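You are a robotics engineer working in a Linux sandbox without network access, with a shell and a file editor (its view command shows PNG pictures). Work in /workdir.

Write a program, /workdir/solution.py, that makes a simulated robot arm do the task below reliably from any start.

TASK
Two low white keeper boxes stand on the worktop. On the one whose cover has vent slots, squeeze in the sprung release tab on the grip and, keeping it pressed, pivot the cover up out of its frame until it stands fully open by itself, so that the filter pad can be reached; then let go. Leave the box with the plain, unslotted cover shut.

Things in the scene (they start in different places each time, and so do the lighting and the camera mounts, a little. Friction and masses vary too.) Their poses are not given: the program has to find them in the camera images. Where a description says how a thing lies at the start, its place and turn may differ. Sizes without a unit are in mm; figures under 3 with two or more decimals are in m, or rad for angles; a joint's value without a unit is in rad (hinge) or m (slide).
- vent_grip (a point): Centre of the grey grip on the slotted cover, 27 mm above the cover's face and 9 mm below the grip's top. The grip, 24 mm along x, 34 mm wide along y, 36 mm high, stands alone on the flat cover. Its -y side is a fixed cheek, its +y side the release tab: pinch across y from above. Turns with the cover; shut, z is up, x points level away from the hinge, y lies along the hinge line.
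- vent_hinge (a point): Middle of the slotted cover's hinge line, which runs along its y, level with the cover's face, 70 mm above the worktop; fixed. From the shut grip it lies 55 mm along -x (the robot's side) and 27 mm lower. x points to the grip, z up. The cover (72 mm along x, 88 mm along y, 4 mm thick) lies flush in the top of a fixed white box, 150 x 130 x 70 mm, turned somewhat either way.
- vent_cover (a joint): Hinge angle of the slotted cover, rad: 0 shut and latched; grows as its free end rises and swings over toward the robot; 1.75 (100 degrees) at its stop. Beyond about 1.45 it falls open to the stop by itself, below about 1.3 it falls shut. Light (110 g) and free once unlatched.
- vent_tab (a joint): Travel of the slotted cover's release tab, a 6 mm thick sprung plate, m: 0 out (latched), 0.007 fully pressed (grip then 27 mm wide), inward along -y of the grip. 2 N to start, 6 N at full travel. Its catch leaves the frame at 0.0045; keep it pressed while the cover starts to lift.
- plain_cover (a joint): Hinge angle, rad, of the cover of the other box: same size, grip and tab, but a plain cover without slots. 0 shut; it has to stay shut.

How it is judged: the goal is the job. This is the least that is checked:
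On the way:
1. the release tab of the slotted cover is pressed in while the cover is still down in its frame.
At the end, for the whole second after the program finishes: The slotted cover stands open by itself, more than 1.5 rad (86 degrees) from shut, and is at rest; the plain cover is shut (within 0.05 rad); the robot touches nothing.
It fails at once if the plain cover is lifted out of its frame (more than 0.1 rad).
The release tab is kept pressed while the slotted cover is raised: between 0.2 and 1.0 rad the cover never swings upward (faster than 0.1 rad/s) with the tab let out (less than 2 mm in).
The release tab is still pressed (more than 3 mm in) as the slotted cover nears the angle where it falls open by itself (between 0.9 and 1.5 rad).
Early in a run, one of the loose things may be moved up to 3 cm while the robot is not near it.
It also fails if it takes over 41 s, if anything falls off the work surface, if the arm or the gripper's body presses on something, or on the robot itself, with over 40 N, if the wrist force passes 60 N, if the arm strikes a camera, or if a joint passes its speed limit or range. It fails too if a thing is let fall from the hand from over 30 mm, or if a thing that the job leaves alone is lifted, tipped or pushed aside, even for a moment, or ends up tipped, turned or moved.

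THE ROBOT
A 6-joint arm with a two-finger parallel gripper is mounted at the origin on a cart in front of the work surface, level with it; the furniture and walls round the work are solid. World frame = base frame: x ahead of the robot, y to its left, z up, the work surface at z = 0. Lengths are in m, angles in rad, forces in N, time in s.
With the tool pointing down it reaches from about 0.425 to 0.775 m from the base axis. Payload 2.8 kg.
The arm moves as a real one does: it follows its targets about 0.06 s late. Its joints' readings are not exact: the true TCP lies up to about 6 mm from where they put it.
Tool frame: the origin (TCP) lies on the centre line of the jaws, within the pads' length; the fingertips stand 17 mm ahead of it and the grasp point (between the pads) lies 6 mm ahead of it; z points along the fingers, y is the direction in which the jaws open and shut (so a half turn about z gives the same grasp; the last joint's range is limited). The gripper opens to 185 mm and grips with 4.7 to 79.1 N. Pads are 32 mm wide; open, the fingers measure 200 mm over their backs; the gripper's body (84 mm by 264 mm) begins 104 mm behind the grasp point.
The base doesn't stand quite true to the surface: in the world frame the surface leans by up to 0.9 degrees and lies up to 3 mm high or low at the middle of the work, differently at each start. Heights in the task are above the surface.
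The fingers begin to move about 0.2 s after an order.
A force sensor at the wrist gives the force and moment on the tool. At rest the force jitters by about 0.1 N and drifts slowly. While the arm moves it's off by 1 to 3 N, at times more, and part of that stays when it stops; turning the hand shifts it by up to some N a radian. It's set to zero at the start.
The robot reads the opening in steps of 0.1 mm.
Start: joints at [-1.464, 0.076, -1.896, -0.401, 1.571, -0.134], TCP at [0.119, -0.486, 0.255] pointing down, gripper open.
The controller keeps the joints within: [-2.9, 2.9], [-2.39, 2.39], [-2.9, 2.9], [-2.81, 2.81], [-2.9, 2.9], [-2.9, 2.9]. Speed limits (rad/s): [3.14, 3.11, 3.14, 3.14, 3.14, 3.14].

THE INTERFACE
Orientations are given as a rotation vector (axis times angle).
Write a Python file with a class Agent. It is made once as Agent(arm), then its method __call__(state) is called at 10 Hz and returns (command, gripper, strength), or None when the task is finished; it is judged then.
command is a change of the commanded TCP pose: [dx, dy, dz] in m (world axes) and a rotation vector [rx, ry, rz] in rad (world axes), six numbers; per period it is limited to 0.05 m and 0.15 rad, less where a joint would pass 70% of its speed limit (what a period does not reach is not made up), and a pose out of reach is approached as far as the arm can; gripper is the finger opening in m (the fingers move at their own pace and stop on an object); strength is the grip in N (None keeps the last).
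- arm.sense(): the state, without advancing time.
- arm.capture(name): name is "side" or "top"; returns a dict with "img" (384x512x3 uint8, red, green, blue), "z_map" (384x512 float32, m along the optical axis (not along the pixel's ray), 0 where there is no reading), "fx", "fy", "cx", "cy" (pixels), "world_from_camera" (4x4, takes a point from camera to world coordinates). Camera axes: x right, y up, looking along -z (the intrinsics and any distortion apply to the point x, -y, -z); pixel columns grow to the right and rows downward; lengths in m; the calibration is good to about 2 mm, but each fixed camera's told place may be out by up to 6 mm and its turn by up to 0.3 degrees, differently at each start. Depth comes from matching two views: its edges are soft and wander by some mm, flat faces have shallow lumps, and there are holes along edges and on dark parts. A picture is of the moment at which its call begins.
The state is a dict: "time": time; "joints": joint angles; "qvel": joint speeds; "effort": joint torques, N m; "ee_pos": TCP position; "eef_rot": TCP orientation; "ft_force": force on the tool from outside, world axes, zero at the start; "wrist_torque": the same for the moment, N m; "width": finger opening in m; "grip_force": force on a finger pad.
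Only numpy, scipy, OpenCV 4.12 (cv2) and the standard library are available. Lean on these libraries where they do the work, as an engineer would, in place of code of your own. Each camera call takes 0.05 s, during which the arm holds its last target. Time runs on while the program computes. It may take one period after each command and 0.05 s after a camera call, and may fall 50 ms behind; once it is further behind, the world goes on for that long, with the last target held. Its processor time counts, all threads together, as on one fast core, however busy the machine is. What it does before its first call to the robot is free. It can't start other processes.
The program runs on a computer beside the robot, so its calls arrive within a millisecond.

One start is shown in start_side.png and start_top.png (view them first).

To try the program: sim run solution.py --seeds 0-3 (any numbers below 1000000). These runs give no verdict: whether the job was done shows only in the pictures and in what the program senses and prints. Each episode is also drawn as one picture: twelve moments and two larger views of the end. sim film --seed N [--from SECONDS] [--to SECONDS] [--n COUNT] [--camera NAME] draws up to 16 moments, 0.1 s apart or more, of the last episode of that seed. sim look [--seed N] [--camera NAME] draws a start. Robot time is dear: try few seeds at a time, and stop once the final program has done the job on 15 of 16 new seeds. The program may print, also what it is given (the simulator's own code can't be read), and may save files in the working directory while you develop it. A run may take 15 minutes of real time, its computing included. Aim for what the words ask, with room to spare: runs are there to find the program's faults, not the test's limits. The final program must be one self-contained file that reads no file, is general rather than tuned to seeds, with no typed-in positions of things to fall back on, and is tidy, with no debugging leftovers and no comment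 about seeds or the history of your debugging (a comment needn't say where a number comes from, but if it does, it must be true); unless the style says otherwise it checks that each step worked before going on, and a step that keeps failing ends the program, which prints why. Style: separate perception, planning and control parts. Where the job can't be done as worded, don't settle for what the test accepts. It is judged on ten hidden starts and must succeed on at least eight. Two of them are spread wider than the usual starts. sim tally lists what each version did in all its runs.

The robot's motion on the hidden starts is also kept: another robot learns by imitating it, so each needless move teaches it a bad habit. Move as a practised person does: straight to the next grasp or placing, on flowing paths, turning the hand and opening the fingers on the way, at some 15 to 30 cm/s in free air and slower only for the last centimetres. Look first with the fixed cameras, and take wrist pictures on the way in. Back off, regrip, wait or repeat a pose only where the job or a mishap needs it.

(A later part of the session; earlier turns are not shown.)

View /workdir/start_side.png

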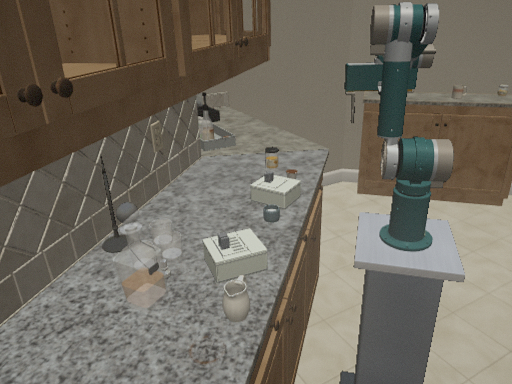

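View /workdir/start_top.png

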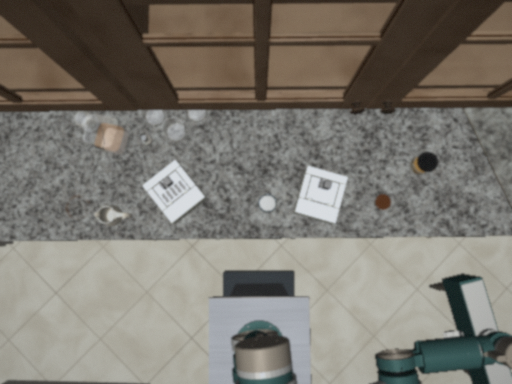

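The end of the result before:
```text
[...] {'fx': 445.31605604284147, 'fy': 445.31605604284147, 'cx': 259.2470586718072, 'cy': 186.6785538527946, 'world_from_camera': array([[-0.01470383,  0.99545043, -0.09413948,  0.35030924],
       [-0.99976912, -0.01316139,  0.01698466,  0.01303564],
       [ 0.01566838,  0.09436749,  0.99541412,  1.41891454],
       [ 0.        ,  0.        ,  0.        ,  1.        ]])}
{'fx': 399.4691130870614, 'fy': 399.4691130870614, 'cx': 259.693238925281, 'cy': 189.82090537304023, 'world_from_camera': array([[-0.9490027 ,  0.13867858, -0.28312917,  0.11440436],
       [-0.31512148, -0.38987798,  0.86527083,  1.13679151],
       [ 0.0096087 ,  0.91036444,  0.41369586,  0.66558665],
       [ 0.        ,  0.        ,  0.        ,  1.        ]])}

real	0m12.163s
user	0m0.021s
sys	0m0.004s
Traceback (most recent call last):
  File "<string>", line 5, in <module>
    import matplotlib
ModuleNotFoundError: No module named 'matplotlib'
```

```bash
cd /workdir; i=0; for k in 60153810 77238016 42000483 39573150 73962730 35237401 58221960 50309238; do mv data/$k.pkl data/s$i.pkl; i=$((i+1)); done
cat > v.py <<'E'
import pickle,cv2,numpy as np
D=[pickle.load(open(f'data/s{i}.pkl','rb')) for i in range(8)]
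for n in('top','side'):
    im=[d[n][0]['img'] for d in D]+[np.zeros((384,512,3),np.uint8)]
    cv2.imwrite(f'pics/all_{n}.png',np.vstack([np.hstack(im[i:i+3]) for i in(0,3,6)])[...,::-1])
    a,b=D[0][n][:2]
    m=(a['z_map']>0)&(b['z_map']>0)
    print(np.std(a['img'].astype(float)-b['img']),np.median(abs(a['z_map']-b['z_map'])[m]))
E
python3 v.py
```

View /workdir/pics/all_top.png

View /workdir/pics/all_side.png

```text
1.731935192613512 0.003231287
3.218722685008996 0.0035486221
```

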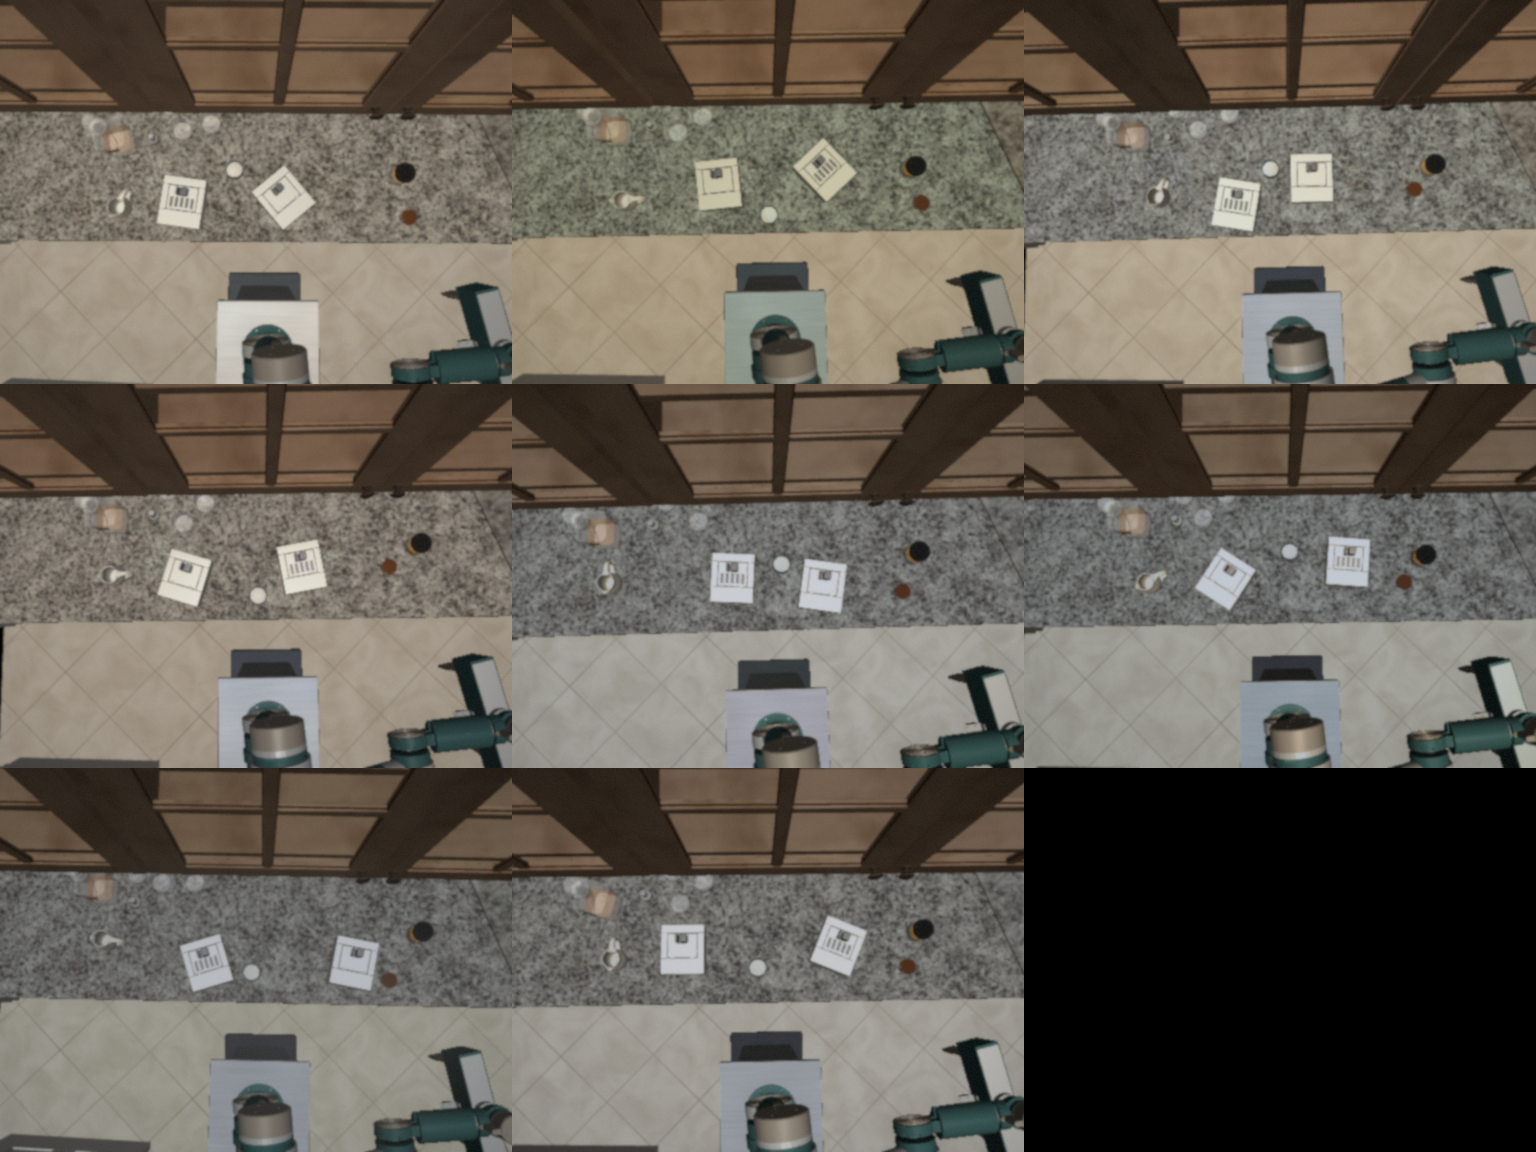

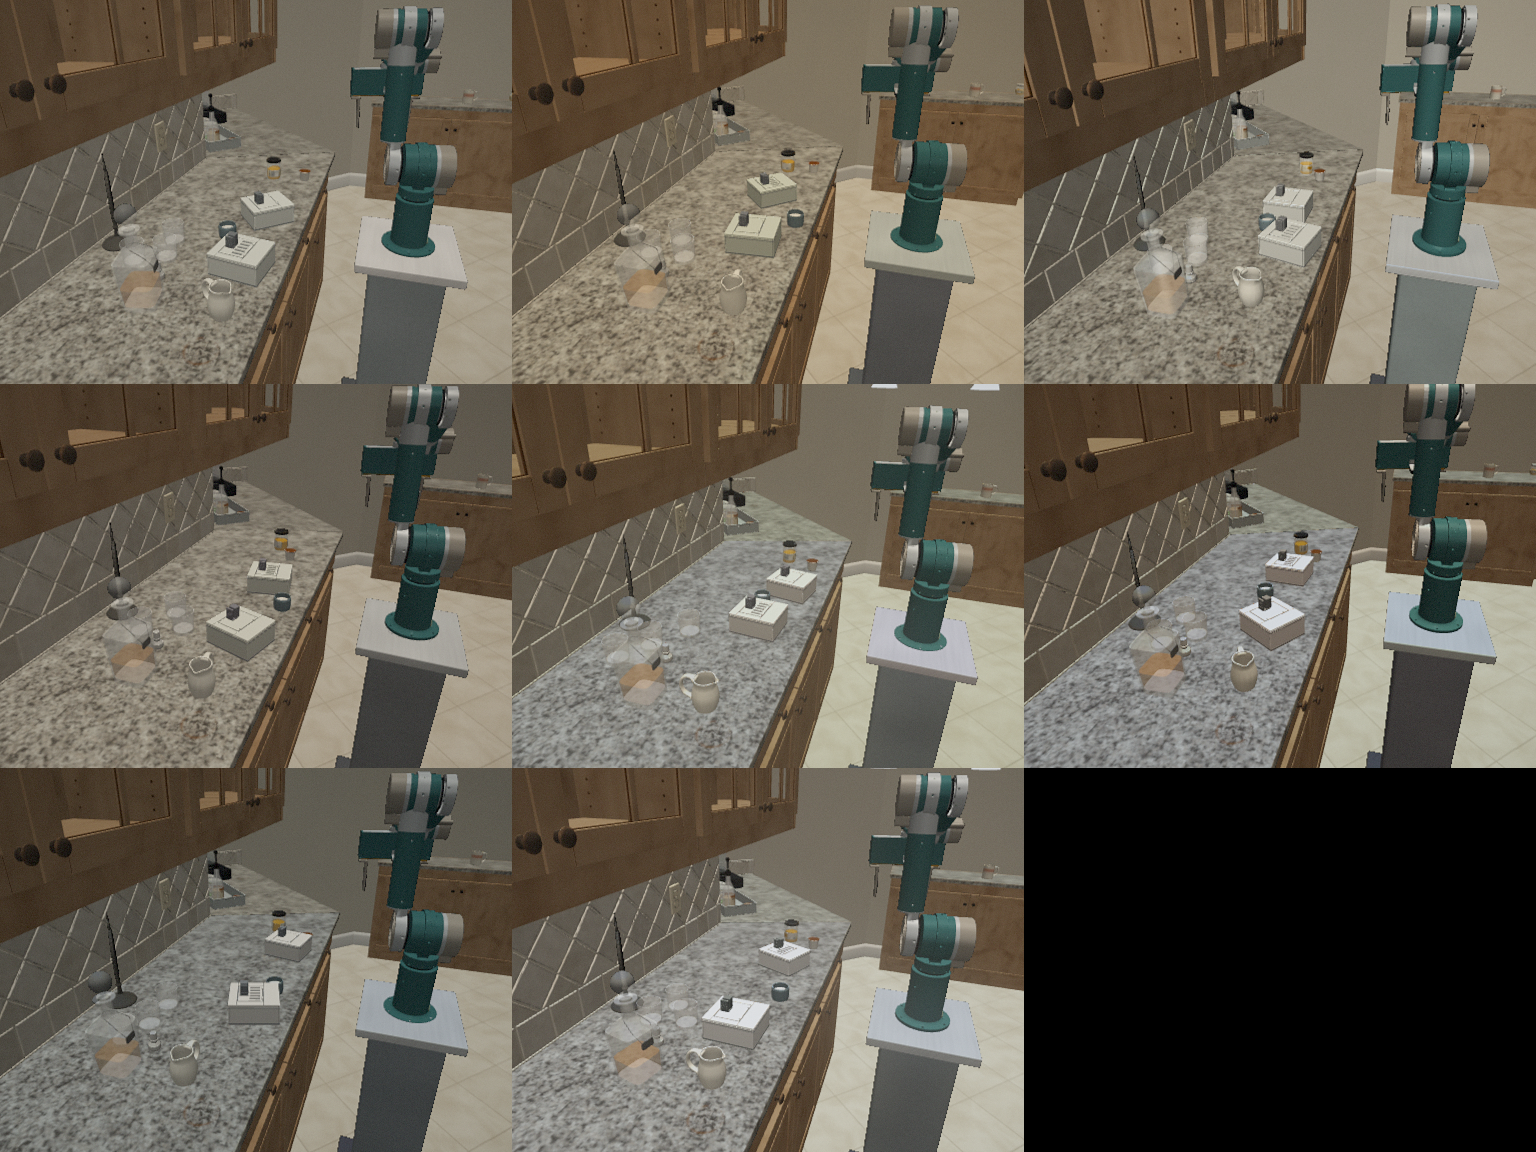

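```bash
cd /workdir; cat > v2.py <<'E'
import pickle,cv2,numpy as np
from scipy import ndimage as ni
np.set_printoptions(precision=4,suppress=True)
D=[pickle.load(open(f'data/s{i}.pkl','rb')) for i in range(8)]
def cloud(c):
    z=c['z_map'];v,u=np.indices(z.shape)
    p=np.stack([(u-c['cx'])/c['fx']*z,-(v-c['cy'])/c['fy']*z,-z],-1)
    T=c['world_from_camera'];return p@T[:3,:3].T+T[:3,3]
def proj(c,P):
    T=c['world_from_camera'];p=(P-T[:3,3])@T[:3,:3]
    return (c['cx']+c['fx']*p[...,0]/-p[...,2]).astype('f'),(c['cy']+c['fy']*p[...,1]/p[...,2]).astype('f')
rows=[]
for d in D:
    c=d['top'][0];P=cloud(c)
    pl={}
    for n in('top','side'):
        Q=cloud(d[n][0]);Q=Q[(abs(Q[...,2])<.03)&(Q[...,0]>.35)&(Q[...,0]<.8)&(abs(Q[...,1])<.6)]
        for it in range(4):
            A=np.c_[Q[:,:2]-[.55,0],np.ones(len(Q))];k=np.linalg.lstsq(A,Q[:,2],rcond=None)[0];r=Q[:,2]-A@k;Q=Q[abs(r)<2.5*r.std()]
        pl[n]=k;print(n,k,r.std())
    k=pl['top'];H=P[...,2]-((P[...,:2]-[.55,0])@k[:2]+k[2])
    m=(abs(H-.075)<.03)&(P[...,0]>.3)
    L,n=ni.label(ni.binary_opening(m,iterations=2));row=[]
    for i in range(1,n+1):
        if (L==i).sum()<1200:continue
        r=cv2.minAreaRect(P[L==i][:,:2].astype('f'));print('  ',(L==i).sum(),np.r_[r[0],r[1],r[2]],np.median(H[L==i]))
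        g=np.arange(.11,-.11,-.001);X,Y=np.meshgrid(g+r[0][0],g+r[0][1],indexing='ij')
        for nm in('top','side'):
            k=pl[nm];G=np.stack([X,Y,(X-.55)*k[0]+Y*k[1]+k[2]+.07],-1)
            uv=proj(d[nm][0],G);row.append(cv2.remap(d[nm][0]['img'],*uv,cv2.INTER_CUBIC))
            if nm=='top':row.append(cv2.applyColorMap(np.clip(cv2.remap(H.astype('f'),*uv,0)*2200,0,255).astype('u1'),cv2.COLORMAP_JET)[...,::-1])
    rows.append(np.hstack(row))
cv2.imwrite('pics/r.png',np.vstack(rows[:6])[...,::-1])
E
python3 v2.py
```

View /workdir/pics/r.png

```text
top [-0.0004  0.0093  0.0034] 0.0034815803345327615
side [-0.0063  0.0094 -0.0053] 0.0023836302615980937
   1950 [ 0.475  -0.0453  0.1506  0.1342 40.8856] 0.0693773074207081
   1970 [ 0.4618  0.266   0.1367  0.1523 83.2684] 0.0686222820848254
top [-0.012   0.0027 -0.0012] 0.003533767366302391
side [-0.0125 -0.0022 -0.0019] 0.00225270833019943
   1966 [ 0.5243 -0.1552  0.1495  0.1344 43.2245] 0.06848815322771351
   2038 [0.4851 0.1757 0.1537 0.1365 4.6781] 0.07002211151256729
top [ 0.0052  0.0125 -0.0013] 0.003685694342379843
side [ 0.0052  0.0148 -0.0041] 0.0022839620062176393
   1905 [ 0.5155 -0.0745  0.1302  0.1577 88.2151] 0.06766165008634531
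   1908 [ 0.4425  0.166   0.137   0.1531 79.0039] 0.06924169220517415
top [0.0132 0.0002 0.0063] 0.003552883784404314
side [ 0.0144 -0.0022  0.0054] 0.0022699439577666108
   1881 [ 0.4977 -0.1164  0.1507  0.1314  9.4123] 0.06746906849925619
   1956 [ 0.469   0.2487  0.1345  0.1508 73.2227] 0.06881996495769754
top [-0.0102 -0.0008 -0.0027] 0.0035177446981181698
side [-0.0113 -0.0004 -0.0025] 0.0022502747686655752
   1972 [ 0.4974  0.1308  0.1301  0.1526 85.8175] 0.06818413451662764
   2030 [ 0.4631 -0.1462  0.1368  0.1525 80.6355] 0.06950098360423923
top [-0.0001  0.0135 -0.0083] 0.0036236626030739312
side [ 0.0012  0.0151 -0.0024] 0.002249843516952015
   1918 [ 0.5249 -0.1911  0.1337  0.1576 85.1419] 0.06955774968058359
   1886 [ 0.4773  0.1966  0.1342  0.1551 54.6013] 0.06826375988116734
top [-0.008   0.0001  0.0062] 0.0035859104925724783
side [-0.0048  0.0026  0.001 ] 0.002288374077413293
   1962 [ 0.4561  0.1717  0.1513  0.1349 18.1185] 0.06838395686350368
   2000 [ 0.4677 -0.2873  0.1374  0.1548 77.1375] 0.06859630502080685
top [ 0.0105  0.012  -0.001 ] 0.0035008452912806617
side [0.0054 0.0125 0.0025] 0.0021758025908240313
   1974 [ 0.5046 -0.2197  0.1337  0.1554 67.9392] 0.06835165691372654
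   2110 [ 0.5014  0.2601  0.1386  0.1544 89.7532] 0.069452603576918
```

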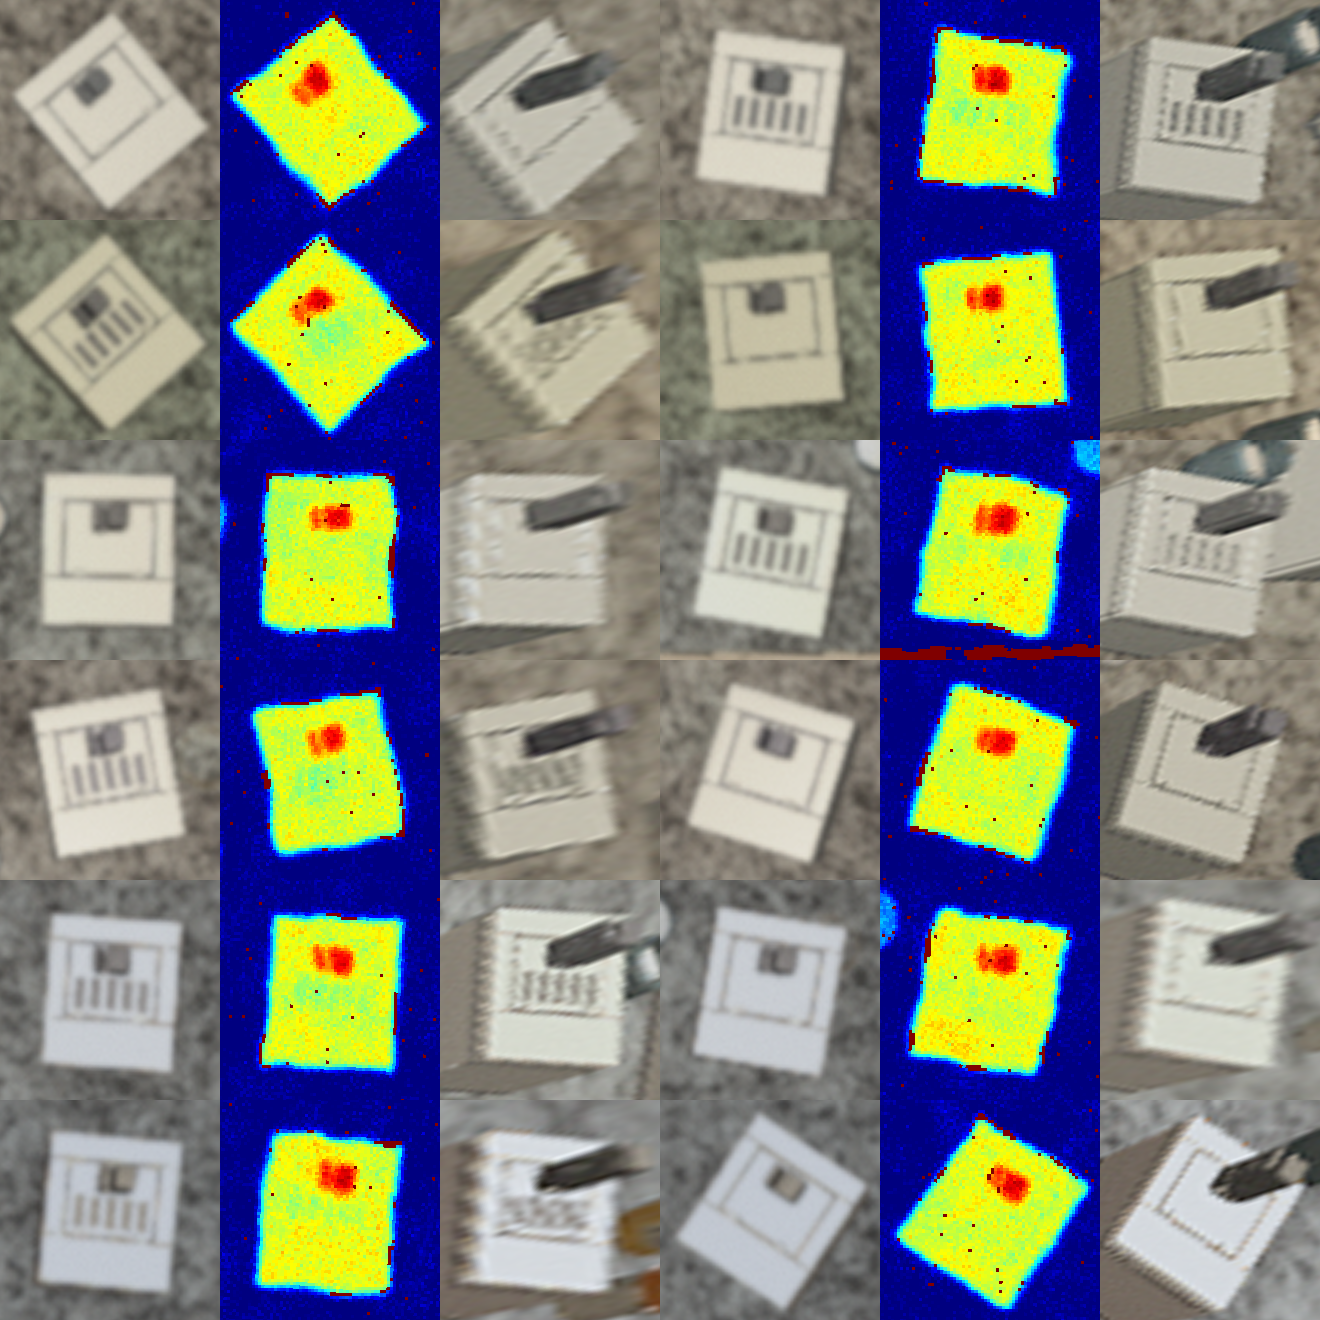

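```bash
cd /workdir; cat > util.py <<'E'
import pickle,cv2,numpy as np
np.set_printoptions(precision=4,suppress=True,linewidth=200)
def cloud(c):
    z=c['z_map'];v,u=np.indices(z.shape)
    p=np.stack([(u-c['cx'])/c['fx']*z,-(v-c['cy'])/c['fy']*z,-z],-1)
    T=c['world_from_camera'];return p@T[:3,:3].T+T[:3,3]
def proj(c,P):
    T=c['world_from_camera'];p=(P-T[:3,3])@T[:3,:3]
    return (c['cx']+c['fx']*p[...,0]/-p[...,2]).astype('f'),(c['cy']+c['fy']*p[...,1]/p[...,2]).astype('f')
def ortho(caps,ax,lo,hi,s=600,sel=None):
    W,H=[int((hi[i]-lo[i])*s) for i in(0,1)];im=np.full((H,W,3),255,'u1')
    for c in caps:
        P=cloud(c);m=c['z_map']>0
        if sel:m&=sel(P)
        p=P[m];col=c['img'][m];u=((p[:,ax[0]]-lo[0])*s).astype(int);v=((hi[1]-p[:,ax[1]])*s).astype(int)
        k=(u>=0)&(u<W-1)&(v>=0)&(v<H-1)
        for a in(0,1):
            for b in (0,1):im[v[k]+a,u[k]+b]=col[k]
    for x in np.arange(-1,1.5,.1):
        u=int((x-lo[0])*s);cv2.line(im,(u,0),(u,H),(255,150,150),1);cv2.putText(im,'%.1f'%x,(u,12),0,.4,(255,0,0))
        v=int((hi[1]-x)*s);cv2.line(im,(0,v),(W,v),(255,150,150),1);cv2.putText(im,'%.1f'%x,(0,v),0,.4,(255,0,0))
    return im[...,::-1]
E
python3 -c "
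from util import *
d=pickle.load(open('data/s0.pkl','rb'));c=[d['top'][0],d['side'][0]]
a=ortho(c,(0,2),(-.25,-.4),(1.1,1.1),sel=lambda P:abs(P[...,1])<.75)
b=ortho(c,(0,1),(-.25,-.75),(1.1,.75),sel=lambda P:(P[...,2]>.02)&(P[...,2]<.44))
cv2.imwrite('pics/o.png',np.hstack([a,b]))"
cat > kin.py <<'E'
import numpy as np, pickle
from scipy.spatial.transform import Rotation as R
class Agent:
    def __init__(s, arm): s.arm=arm; s.log=[]; s.caps=[]; s.g=s.run()
    def snap(s): s.caps.append((s.arm.sense(),s.arm.capture('top'),s.arm.capture('side')))
    def run(s):
        for d,n in (([.25,.2,.03,0,0,.7],15),([.1,.285,0,0,0,.63],15),([0,0,0,0,-.5,0],10),([0,0,-.03,.3,.5,.5],10),([0,0,0,-.3,0,1.0],10)):
            for i in range(n): yield np.array(d)/n
            for i in range(3): yield np.zeros(6)
            s.snap()
    def __call__(s, st):
        c=next(s.g,None); s.log.append((st,c))
        if c is None:
            pickle.dump((s.log,s.caps),open('/workdir/data/kin.pkl','wb')); return None
        return c,.07,15
E
sim run kin.py --seeds 0
```

View /workdir/pics/o.png

```text
seed 0: ran (9.3 s)
  peaks (forces smoothed over 0.04 s; joint_speed as a share of its limit): {'wrist_N': 3.16, 'joint_speed': 0.45}
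seed 0 drawn, picture: /workdir/pics/film_9_0.png
1 run
```

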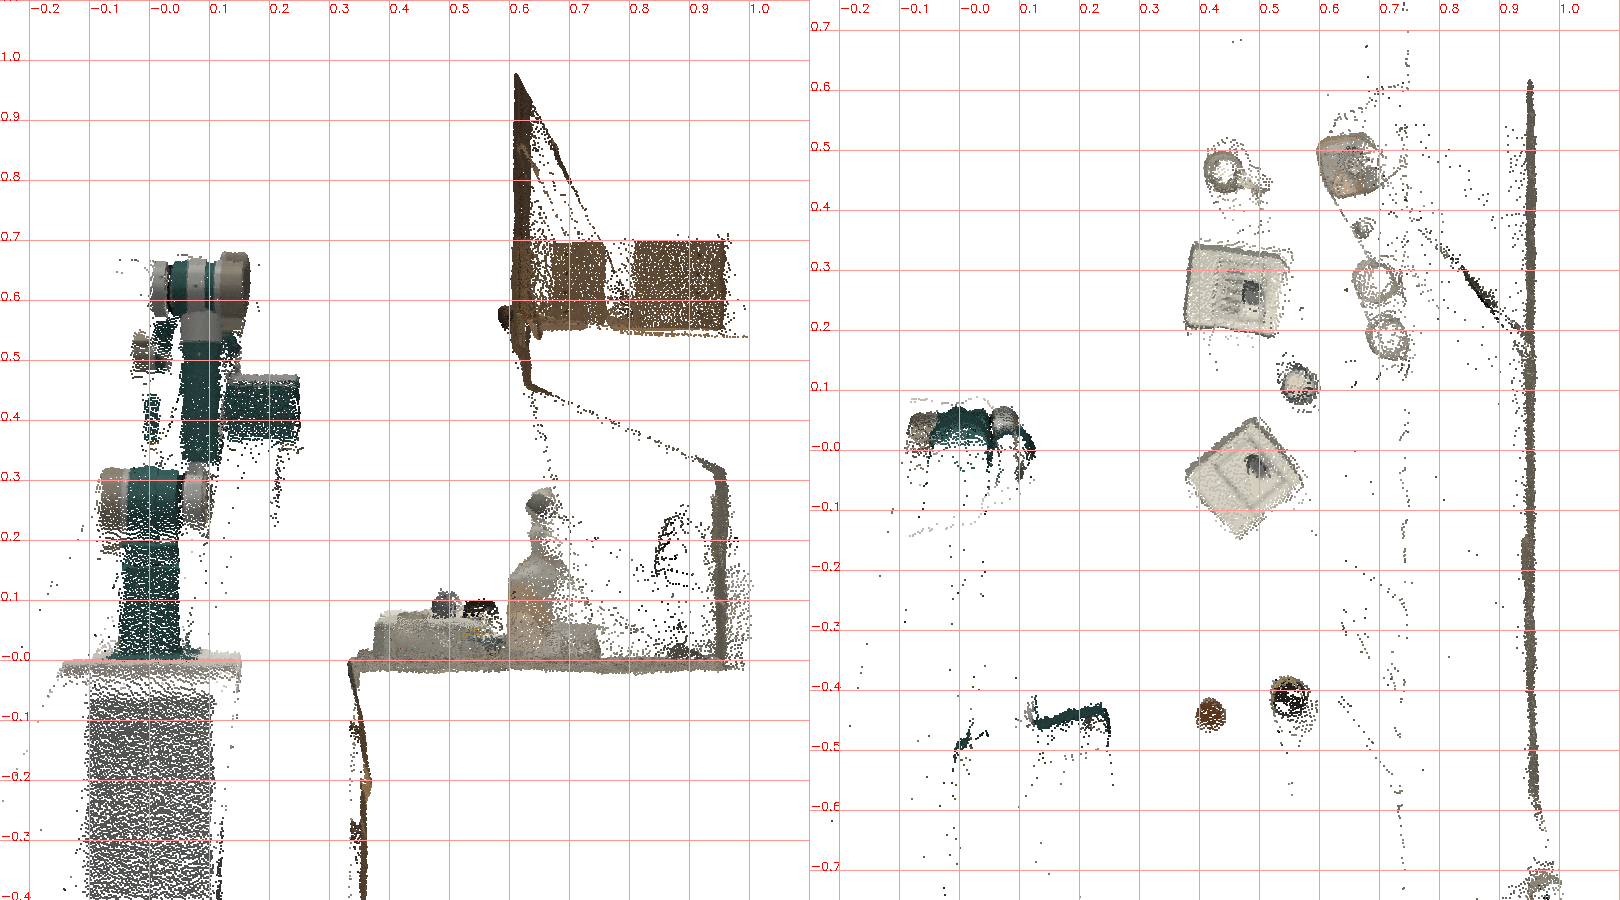

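```bash
cd /workdir; cat > fit.py <<'E'
from util import *
from scipy.spatial.transform import Rotation as R
from scipy.optimize import least_squares
import itertools
log,caps=pickle.load(open('data/kin.pkl','rb'))
cv2.imwrite('pics/k.png',np.vstack([np.hstack([c[j]['img'] for c in caps[1:4]]) for j in(1,2)])[...,::-1])
Q=np.array([s['joints'] for s,c in log]);P=np.array([s['ee_pos'] for s,c in log]);Rr=R.from_rotvec([s['eef_rot'] for s,c in log])
for s,c in log[::2]:print(round(s['time'],2),s['joints'],s['ee_pos'],s['ft_force'],s['width'])
best=[]
for sg in itertools.product((1,-1),repeat=5):
  for last in(1,2):
   for five in (1,2):
    ax=np.eye(3)[[2,1,1,1,five,last]]*np.r_[1,sg][:,None]
    r=R.identity(len(Q));Rs=[]
    for i in range(6):r=r*R.from_rotvec(Q[:,i:i+1]*ax[i]);Rs.append(r.as_matrix())
    e=r.inv()*Rr;best.append(((e*e.mean().inv()).magnitude().max(),ax,e.mean().as_matrix(),Rs))
best.sort(key=lambda b:b[0])
for b in best[:3]:
    print(b[:3]);Rs=b[3]
    A=np.stack([Rs[0][:,:,2],Rs[1][:,:,2],Rs[2][:,:,2],Rs[2][:,:,1],Rs[3][:,:,2],Rs[4][:,:,1]],-1).reshape(-1,6)
    k=np.linalg.lstsq(A,P.ravel(),rcond=None)[0];print(k,abs(A@k-P.ravel()).max())
E
python3 fit.py
```

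View /workdir/pics/k.png

View /workdir/pics/film_9_0.png

```text
0.0 [-1.464   0.0767 -1.8965 -0.4005  1.5708 -0.134 ] [ 0.1192 -0.4851  0.2547] [0. 0. 0.] 0.18459
0.2 [-1.4139  0.0446 -1.92   -0.3951  1.5708 -0.1458] [ 0.1418 -0.4688  0.2583] [-0.8227  1.0299  0.0245] 0.18459
0.4 [-1.3323 -0.0006 -1.9494 -0.3807  1.5708 -0.1594] [ 0.1761 -0.4417  0.2631] [-1.0741 -0.0067  0.5627] 0.155085
0.6 [-1.2471 -0.0344 -1.9668 -0.3644  1.5708 -0.1676] [ 0.2097 -0.415   0.2671] [-1.1465 -0.1377 -0.1138] 0.11760000000000001
0.8 [-1.1576 -0.0577 -1.9731 -0.3475  1.5708 -0.1714] [ 0.2432 -0.3883  0.2711] [-1.1079  0.2107 -0.5524] 0.079905
1.0 [-1.065  -0.0698 -1.9732 -0.3312  1.5708 -0.1722] [ 0.276  -0.3603  0.2731] [-0.6165  0.0733 -0.492 ] 0.07014000000000001
1.2 [-0.9706 -0.0713 -1.962  -0.3158  1.5708 -0.1722] [ 0.3086 -0.3326  0.2758] [-0.2435  0.6416 -0.585 ] 0.070035
1.4 [-0.8763 -0.0648 -1.9365 -0.3019  1.5708 -0.1722] [ 0.3419 -0.3061  0.2821] [-1.126   1.0277 -0.4384] 0.070035
1.6 [-0.8012 -0.0473 -1.9081 -0.2913  1.5709 -0.1722] [ 0.369  -0.2848  0.2854] [0.5109 1.595  0.2587] 0.070035
1.8 [-0.8005 -0.0467 -1.9071 -0.2895  1.5708 -0.1722] [ 0.3691 -0.2845  0.2852] [-1.1787  0.1213 -0.2422] 0.070035
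2.1 [-0.7497 -0.0623 -1.9185 -0.2873  1.5708 -0.173 ] [ 0.3796 -0.2621  0.2864] [-1.4796 -0.2576  0.4732] 0.070035
2.3 [-0.6645 -0.0884 -1.9414 -0.2845  1.5708 -0.1737] [ 0.3933 -0.2232  0.2867] [-1.4849  0.5543  0.4611] 0.070035
2.5 [-0.5768 -0.1034 -1.9543 -0.2824  1.5708 -0.1734] [ 0.407  -0.1851  0.2867] [-1.8562 -0.5154 -0.5044] 0.070035
2.7 [-0.4867 -0.1081 -1.9583 -0.2818  1.5708 -0.1671] [ 0.4205 -0.1469  0.2867] [-1.5841 -0.0629 -0.782 ] 0.070035
2.9 [-0.3954 -0.1071 -1.9583 -0.2818  1.5708 -0.1598] [ 0.4322 -0.108   0.2863] [-1.3391 -1.0866  0.5211] 0.070035
3.1 [-0.3044 -0.0916 -1.9471 -0.2818  1.5708 -0.153 ] [ 0.4442 -0.0695  0.2848] [-1.2229  0.0397  0.3405] 0.070035
3.3 [-0.2153 -0.0655 -1.9237 -0.2818  1.5708 -0.1479] [ 0.4569 -0.0315  0.2842] [-1.8186 -1.2758 -0.4005] 0.070035
3.5 [-0.1452 -0.0372 -1.8979 -0.2839  1.5709 -0.1455] [ 0.4679 -0.0009  0.284 ] [-1.1091  1.2737 -0.3003] 0.070035
3.7 [-0.1445 -0.0369 -1.8977 -0.287   1.5708 -0.1447] [ 0.4688 -0.0007  0.2846] [-2.123  -0.8033 -0.1791] 0.070035
4.0 [-0.148  -0.0706 -1.9833 -0.4178  1.5797 -0.1467] [ 0.4725 -0.0005  0.2878] [-2.6293 -0.4059 -0.4323] 0.070035
4.2 [-0.1569 -0.1127 -2.1137 -0.6045  1.5961 -0.154 ] [ 0.4717 -0.0002  0.2877] [-1.6077 -1.0635  0.0345] 0.070035
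4.4 [-0.1672 -0.1354 -2.2387 -0.8056  1.6144 -0.1605] [ 0.4717 -0.0003  0.2879] [-2.279  -0.7799 -0.5638] 0.070035
4.6 [-0.1787 -0.1376 -2.3605 -1.027   1.6345 -0.1659] [ 0.4716 -0.0003  0.2895] [-1.6159 -0.6614 -0.4775] 0.070035
4.8 [-0.1912 -0.1063 -2.4784 -1.2777  1.6566 -0.1698] [ 0.4717 -0.0003  0.291 ] [-1.8438 -1.0324 -1.0441] 0.070035
5.0 [-0.1956 -0.0858 -2.516  -1.3516  1.6637 -0.1719] [ 0.4696 -0.0001  0.2859] [-1.6944 -0.901  -0.6158] 0.070035
5.3 [-0.2088 -0.0944 -2.4995 -1.2889  1.6903 -0.2044] [0.4678 0.0012 0.2792] [-1.7772 -0.175  -3.9106] 0.070035
5.5 [-0.2618 -0.1318 -2.3785 -1.0085  1.7789 -0.3298] [ 0.4692 -0.0004  0.2772] [-2.2029 -1.4794 -0.1281] 0.070035
5.7 [-0.2985 -0.1261 -2.2429 -0.7402  1.8428 -0.4571] [ 0.4691 -0.0006  0.2733] [-1.9051 -1.4632  0.2088] 0.070035
5.9 [-0.3213 -0.0786 -2.0925 -0.4878  1.8832 -0.5811] [ 0.4692 -0.0007  0.2672] [-1.9365 -2.2255  0.432 ] 0.070035
6.1 [-0.3329 -0.002  -1.9297 -0.2496  1.9037 -0.6994] [ 0.4693 -0.0007  0.261 ] [-1.8173 -1.0227  0.2463] 0.070035
6.3 [-0.3359  0.0784 -1.7892 -0.0759  1.9089 -0.7842] [ 0.4725 -0.0019  0.257 ] [ 0.0739 -2.6437  0.8463] 0.070035
6.5 [-0.336   0.0778 -1.7894 -0.0691  1.909  -0.7866] [ 0.4706 -0.0012  0.2561] [-2.2504 -1.4474  0.1439] 0.070035
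6.8 [-0.3048  0.0948 -1.7446 -0.0208  1.8473 -0.887 ] [ 0.4669 -0.0016  0.2552] [-2.2145 -2.1001  0.1785] 0.070035
7.0 [-0.2516  0.1233 -1.6844  0.0236  1.7544 -1.0184] [ 0.4675 -0.0017  0.2555] [-1.9826 -2.0488  0.2247] 0.070035
7.2 [-0.1978  0.1411 -1.6495  0.0443  1.6599 -1.1457] [ 0.4675 -0.0017  0.2554] [-1.8995 -2.2165  0.2716] 0.070035
7.4 [-0.1439  0.1486 -1.6393  0.0461  1.5649 -1.2717] [ 0.4661 -0.0016  0.2549] [-1.8352 -2.4127  0.3693] 0.070035
7.6 [-0.0907  0.1489 -1.6471  0.0206  1.4705 -1.3993] [ 0.4686 -0.0019  0.2564] [-1.0043 -2.6813  0.3204] 0.070035
7.8 [-0.0738  0.1483 -1.6578  0.008   1.4432 -1.4342] [ 0.4681 -0.0011  0.2548] [-1.1234 -2.6781  0.3644] 0.070035
(np.float64(1.292349197304123e-15), array([[ 0.,  0.,  1.],
       [ 0.,  1.,  0.],
       [-0., -1., -0.],
       [ 0.,  1.,  0.],
       [ 0.,  0.,  1.],
       [-0., -1., -0.]]), array([[ 0., -1.,  0.],
       [-0., -0., -1.],
       [ 1.,  0., -0.]]))
[ 0.2636  0.3639  0.2775  0.0668  0.2123 -0.2626] 4.618701254788249e-16
(np.float64(0.3139433547131189), array([[ 0.,  0.,  1.],
       [-0., -1., -0.],
       [-0., -1., -0.],
       [ 0.,  1.,  0.],
       [ 0.,  0.,  1.],
       [-0., -1., -0.]]), array([[ 0.0021, -0.9997,  0.0233],
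       [ 0.0858, -0.023 , -0.996 ],
       [ 0.9963,  0.0041,  0.0858]]))
[ 0.3505  0.1588  0.0932  0.0718  0.3762 -0.1865] 0.10355844176839846
(np.float64(0.38802037356477553), array([[ 0.,  0.,  1.],
       [ 0.,  1.,  0.],
       [-0., -1., -0.],
       [ 0.,  1.,  0.],
       [-0., -1., -0.],
       [-0., -0., -1.]]), array([[ 0.9997, -0.0106, -0.0209],
       [-0.0087, -0.996 ,  0.0893],
       [-0.0218, -0.0891, -0.9958]]))
[ 0.4392 -0.0811  0.2437  0.042   0.2343  0.042 ] 0.0879844908728421
```

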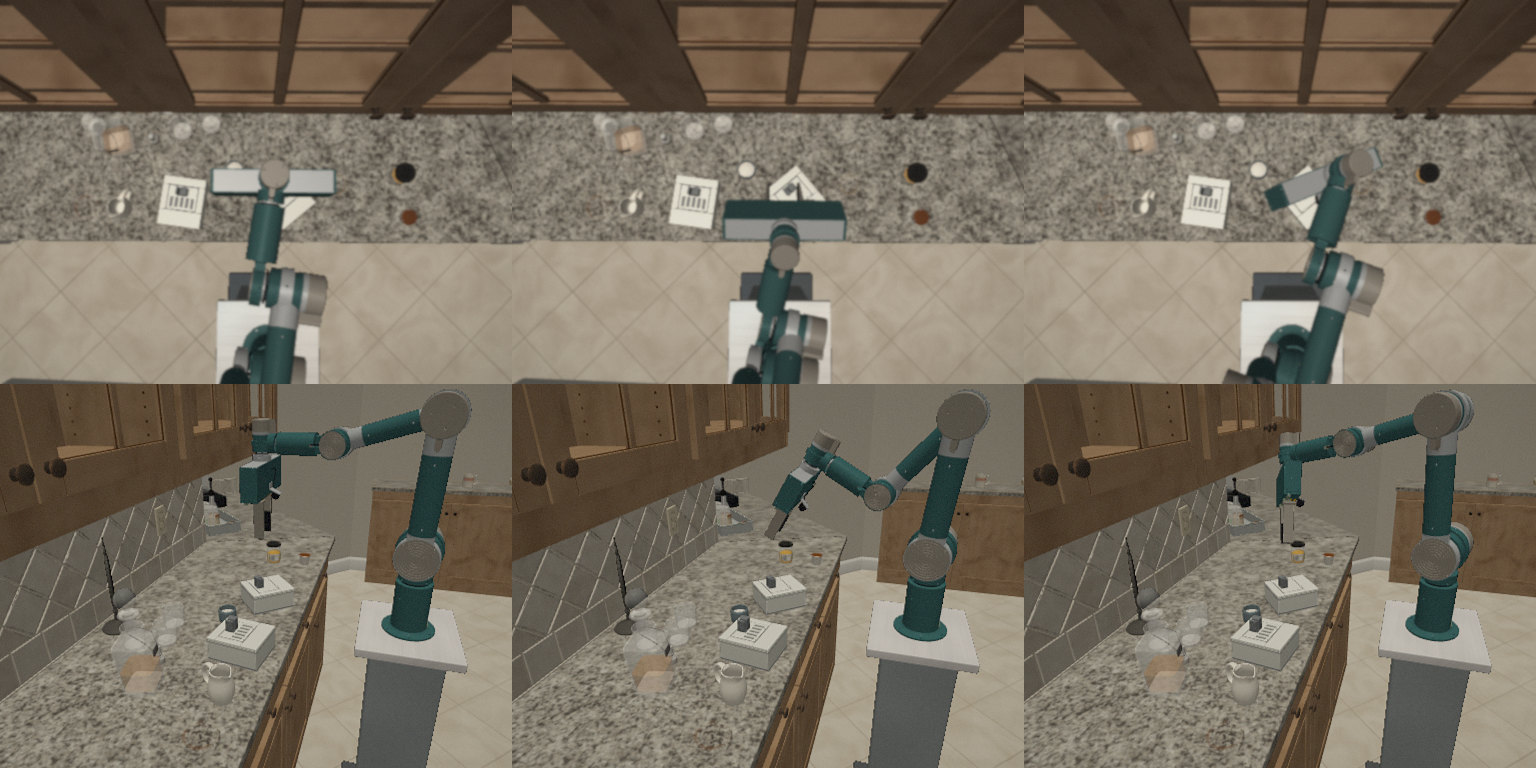

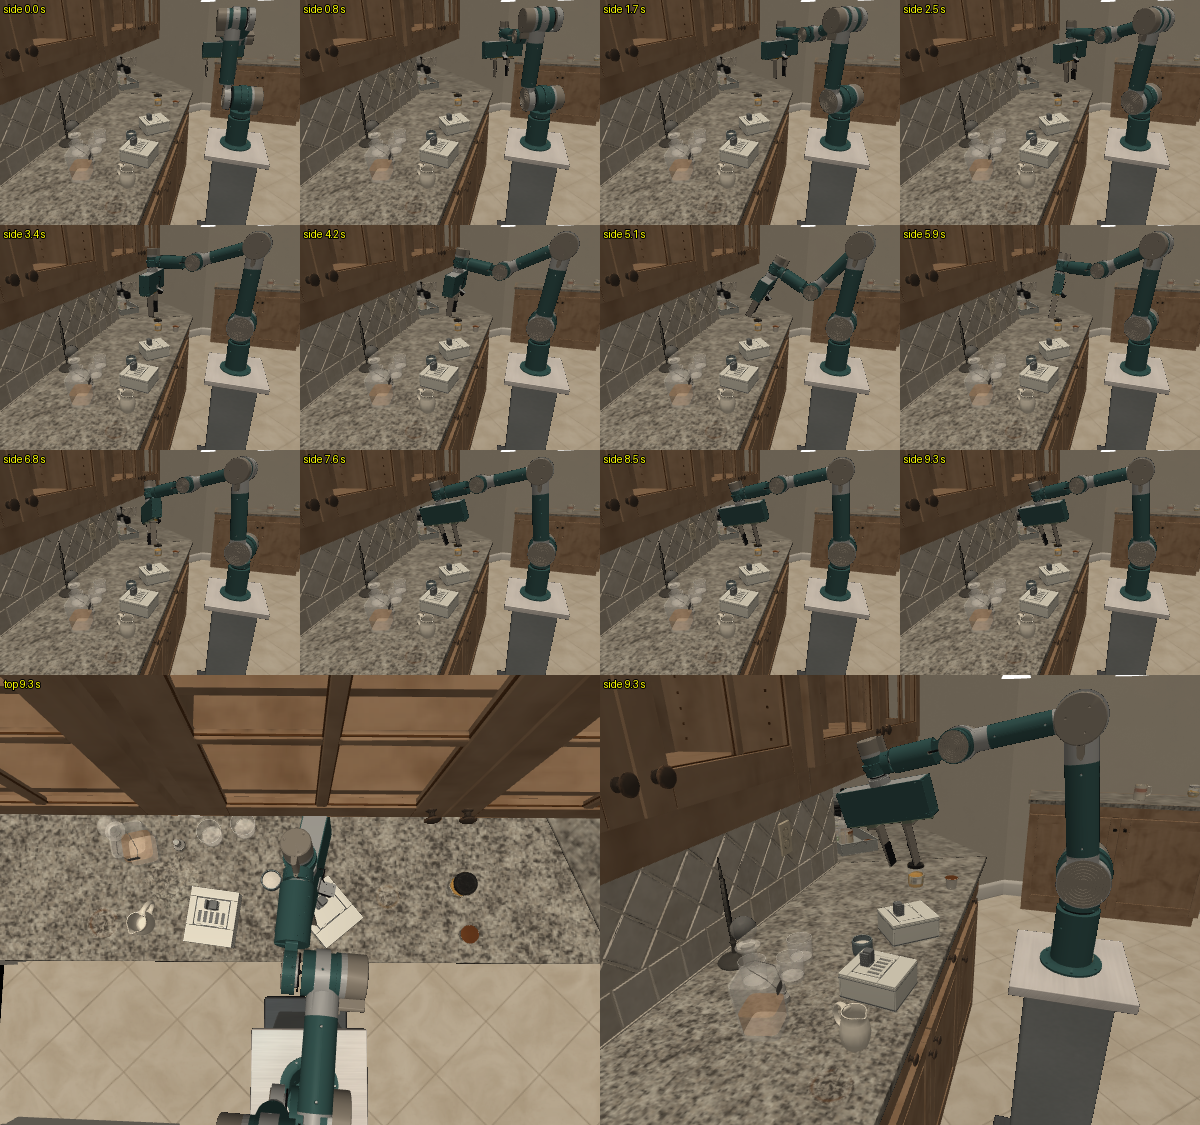

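```bash
cd /workdir; cat > perc.py <<'E'
"""Open the slotted keeper box: pinch its release tab, swing the cover up, let go.

The hand cannot pitch through the cover's whole swing (wall cabinets on one side,
the folding elbow on the other). It pitches as far as there is room for, and the
grip swivels between the pads for the rest, under a pinch that holds the tab in.
"""
from dataclasses import dataclass, replace

import cv2
import numpy as np
from scipy import ndimage, optimize
from scipy.interpolate import BSpline
from scipy.spatial.transform import Rotation, Slerp

cv2.setNumThreads(1)

# Box geometry. Box frame: origin at the middle of the top face, x away from the hinge, z up.
BOX_HALF = np.array([0.075, 0.065])
BOX_HEIGHT = 0.070
HINGE = np.array([-0.025, 0.0, 0.0])
GRIP_FROM_HINGE = np.array([0.055, 0.0, 0.027])
GRIP_HALF = np.array([0.012, 0.017])
GRIP_HEIGHT = 0.036
COVER_STOP = 1.75


class Failure(Exception):
    """A step did not work; the message says why."""


def about_y(angle):
    return Rotation.from_euler("y", angle)


def about_z(angle):
    return Rotation.from_euler("z", angle)


def grid(xs, ys):
    """Points (x, y, 0), in an array of shape (len(xs), len(ys), 3)."""
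    return np.stack(np.meshgrid(xs, ys, [0.0], indexing="ij"), -1)[:, :, 0]


@dataclass
class Pose:
    pos: np.ndarray
    rot: Rotation

    def to_world(self, points):
        return points @ self.rot.as_matrix().T + self.pos

    def to_local(self, points):
        return (points - self.pos) @ self.rot.as_matrix()


# ---------------------------------------------------------------- perception

class View:
    """One camera picture with its point cloud and the worktop plane seen in it."""

    def __init__(self, shot):
        self.shot = shot
        matrix = shot["world_from_camera"]
        self.camera = Pose(matrix[:3, 3], Rotation.from_matrix(matrix[:3, :3]))
        self.grey = cv2.cvtColor(shot["img"], cv2.COLOR_RGB2GRAY).astype(np.float32)
        depth = shot["z_map"]
        rows, cols = np.indices(depth.shape)
        cloud = self.camera.to_world(np.dstack([(cols - shot["cx"]) / shot["fx"] * depth,
                                                (shot["cy"] - rows) / shot["fy"] * depth, -depth]))
        self.points = cloud[depth > 0]
        self.plane = self._fit_worktop(self.points[::7])
        height = np.where(depth > 0, cloud[..., 2] - self.worktop_z(cloud), 0.0)
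        self.height = cv2.medianBlur(height.astype(np.float32), 3)

    @staticmethod
    def _fit_worktop(points):
        """Coefficients of z = a x + b y + c, from the points near z = 0 ahead of the cart."""
        points = points[(points[:, 0] > 0.3) & (np.abs(points[:, 1]) < 0.7)]
        design = np.column_stack([points[:, :2], np.ones(len(points))])
        plane = np.zeros(3)
        for band in (0.03, 0.015, 0.008, 0.008):
            near = np.abs(design @ plane - points[:, 2]) < band
            if near.sum() < 200:
                raise Failure("the worktop is not in view")
            plane = np.linalg.lstsq(design[near], points[near, 2], rcond=None)[0]
        return plane

    def worktop_z(self, points):
        return points[..., :2] @ self.plane[:2] + self.plane[2]

    def sample(self, image, points):
        """Values of an image at the given x, y on the level of the box tops."""
        points = points.copy()
        points[..., 2] = self.worktop_z(points) + BOX_HEIGHT
        x, y, z = np.moveaxis(self.camera.to_local(points), -1, 0)
        pixels = [self.shot["cy"] + self.shot["fy"] * y / z, self.shot["cx"] - self.shot["fx"] * x / z]
        return ndimage.map_coordinates(image, pixels, order=1)


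def flat_pose(place):
    """Pose for a place (x, y, yaw) on the worktop."""
    return Pose(np.array([place[0], place[1], 0.0]), about_z(place[2]))


def detect_boxes(view):
    """Rough places of both boxes, by matching their relief to the height map."""
    cell, half = 0.004, 27
    area = grid(np.arange(0.2, 0.9, cell), np.arange(-0.7, 0.7, cell))
    relief = np.clip(view.sample(view.height, area), 0.0, BOX_HEIGHT + GRIP_HEIGHT)
    span = cell * np.arange(-half, half + 1)
    patch = grid(span, span)
    yaws = np.radians(np.arange(-90, 91, 6))
    errors = []
    for yaw in yaws:
        local = flat_pose((0.0, 0.0, yaw)).to_local(patch)[..., :2]
        body = (np.abs(local) < BOX_HALF).all(-1)
        grip = (np.abs(local - (HINGE + GRIP_FROM_HINGE)[:2]) < GRIP_HALF).all(-1)
        mask = (np.abs(local) < BOX_HALF + 0.012).all(-1).astype(np.float32)
        model = (BOX_HEIGHT * body + GRIP_HEIGHT * grip).astype(np.float32)
        errors.append(cv2.matchTemplate(relief, model, cv2.TM_SQDIFF, mask=mask) / mask.sum())
    errors = np.array(errors)
    centres = area[half:-half, half:-half, :2]
    places = []
    for _ in range(2):
        k, i, j = np.unravel_index(errors.argmin(), errors.shape)
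        if errors[k, i, j] > 0.025 ** 2:
            break
        places.append(np.append(centres[i, j], yaws[k]))
        errors[:, np.linalg.norm(centres - centres[i, j], axis=-1) < 0.12] = np.inf
    return places


def fit_outline(view, place):
    """Refine a place so that the box's outline lies on the edge of its bright top."""
    along = np.linspace(-0.9, 0.9, 30)

    def rim(margin):
        x, y = BOX_HALF + margin
        return np.vstack([grid([-x, x], along * BOX_HALF[1]).reshape(-1, 3),
                          grid(along * BOX_HALF[0], [-y, y]).reshape(-1, 3)])

    def cost(candidate, rims):
        inner, outer = view.sample(view.grey, flat_pose(candidate).to_world(rims))
        return np.mean(outer - inner)

    for margin in (0.005, 0.002):
        simplex = place + np.vstack([np.zeros(3), np.diag([margin, margin, 10 * margin])])
        place = optimize.minimize(cost, place, args=(np.array([rim(-margin), rim(margin)]),),
                                  method="Nelder-Mead",
                                  options={"initial_simplex": simplex, "xatol": 3e-4, "fatol": 0.05}).x
    return place


def slot_darkness(view, place):
    """How much darker the cover is, between hinge and grip, than the deck behind the hinge."""
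    pose = flat_pose(place)
    across = np.linspace(-0.032, 0.032, 33)
    cover = view.sample(view.grey, pose.to_world(HINGE + grid(np.linspace(0.014, 0.032, 8), across)))
    deck = view.sample(view.grey, pose.to_world(HINGE + grid(np.linspace(-0.035, -0.015, 8), across)))
    return 1.0 - np.percentile(cover, 20) / np.median(deck)
E
cat > t.py <<'E'
from util import *
from perc import *
import time
acc=[[],[]];ims=[]
for i in range(8):
    d=pickle.load(open(f'data/s{i}.pkl','rb'));t=time.process_time()
    T,S=View(d['top'][0]),View(d['side'][0]);t1=time.process_time()
    pl=detect_boxes(T);t2=time.process_time()
    for p in pl:
        q=fit_outline(T,p);s=fit_outline(S,q);k=slot_darkness(T,q)
        print(i,q,q-p,'side',s-q,round(k,3))
        g=grid(np.arange(.09,-.09,-.0005),np.arange(.09,-.09,-.0005))
        acc[int(k>.08)].append(T.sample(T.grey,flat_pose(q).to_world(g)))
        im=S.sample(S.grey,flat_pose(s).to_world(g[::2,::2]));cv2.rectangle(im,(25,15),(155,165),255);ims.append(im)
    print(t1-t,t2-t1,time.process_time()-t2)
a=[np.mean(x,0) for x in acc]
pr=a[0][:,120:140].mean(1)+a[0][:,220:240].mean(1)
from scipy.signal import find_peaks
print(.09-.0005*find_peaks(-pr,prominence=10)[0], .09-.0005*find_peaks(abs(np.gradient(pr)),height=8)[0])
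cv2.imwrite('pics/r.png',np.vstack([np.hstack(a+a),np.hstack(ims[:8]),np.hstack(ims[8:])]))
E
python3 t.py
```

View /workdir/pics/r.png

```text
0 [ 0.4747 -0.0454  0.6948] [-0.0013 -0.0014 -0.0382] side [-0.0051  0.0064 -0.0017] 0.005
0 [ 0.4595  0.2657 -0.138 ] [-0.0005  0.0017 -0.0332] side [-0.0068  0.0045  0.0095] 0.329
0.027164180999999954 0.143653504 0.04088134599999993
1 [0.4847 0.1742 0.0938] [ 0.0007  0.0022 -0.0109] side [ 0.003  -0.0107 -0.0079] 0.005
1 [ 0.5222 -0.1528  0.7393] [-0.0018 -0.0008  0.0063] side [ 0.0044 -0.0109 -0.0017] 0.311
0.020370027999999873 0.1426806140000001 0.040366035999999994
2 [ 0.4406  0.1652 -0.1901] [0.0006 0.0012 0.0193] side [0.0001 0.011  0.0261] 0.299
2 [ 0.5164 -0.0723 -0.0125] [ 0.0044 -0.0003 -0.0125] side [-0.0004  0.0124  0.0102] 0.005
0.01609602600000004 0.14869381799999992 0.04324165599999996
3 [ 0.4667  0.2478 -0.3027] [-0.0013  0.0038  0.0115] side [-0.0003  0.0086 -0.0012] 0.009
3 [ 0.4954 -0.1148  0.1787] [-0.0006  0.0012 -0.0308] side [-0.0012  0.0072 -0.0012] 0.26
0.014749855999999895 0.1477612370000001 0.04064796500000001
4 [ 0.495   0.1297 -0.0696] [-0.001   0.0017  0.0351] side [ 0.0058 -0.0068  0.012 ] 0.255
4 [ 0.4622 -0.1457 -0.1744] [ 0.0022 -0.0017  0.035 ] side [ 0.0073 -0.0076  0.0086] 0.002
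0.020193138 0.15092725800000006 0.043508386999999926
5 [ 0.5233 -0.191  -0.0943] [ 0.0033 -0.003   0.0104] side [-0.0006  0.0027  0.0161] 0.211
5 [ 0.4762  0.1951 -0.5847] [0.0002 0.0031 0.0436] side [-0.0014  0.0019 -0.0031] 0.001
0.014198284999999977 0.1458306960000002 0.04075883599999974
6 [0.4547 0.1716 0.319 ] [-0.0013  0.0036  0.0048] side [ 0.0019  0.0009 -0.0088] 0.246
6 [ 0.4655 -0.2855 -0.1753] [ 0.0015 -0.0015  0.0342] side [-0.0018 -0.0021  0.0222] 0.004
0.017976036999999945 0.14622815600000028 0.04309939599999968
7 [ 0.4992  0.2604 -0.0062] [-0.0008  0.0044 -0.0062] side [-0.0005  0.0089 -0.0051] 0.003
7 [ 0.5047 -0.216  -0.3965] [ 0.0047 -0.     -0.0823] side [-0.0026  0.0123 -0.0143] 0.263
0.016779346999999945 0.14806152699999986 0.04382540600000029
[ 0.048 -0.027] [ 0.0745 -0.0745]
[ WARN:0@2.073] global loadsave.cpp:1063 imwrite_ Unsupported depth image for selected encoder is fallbacked to CV_8U.
```

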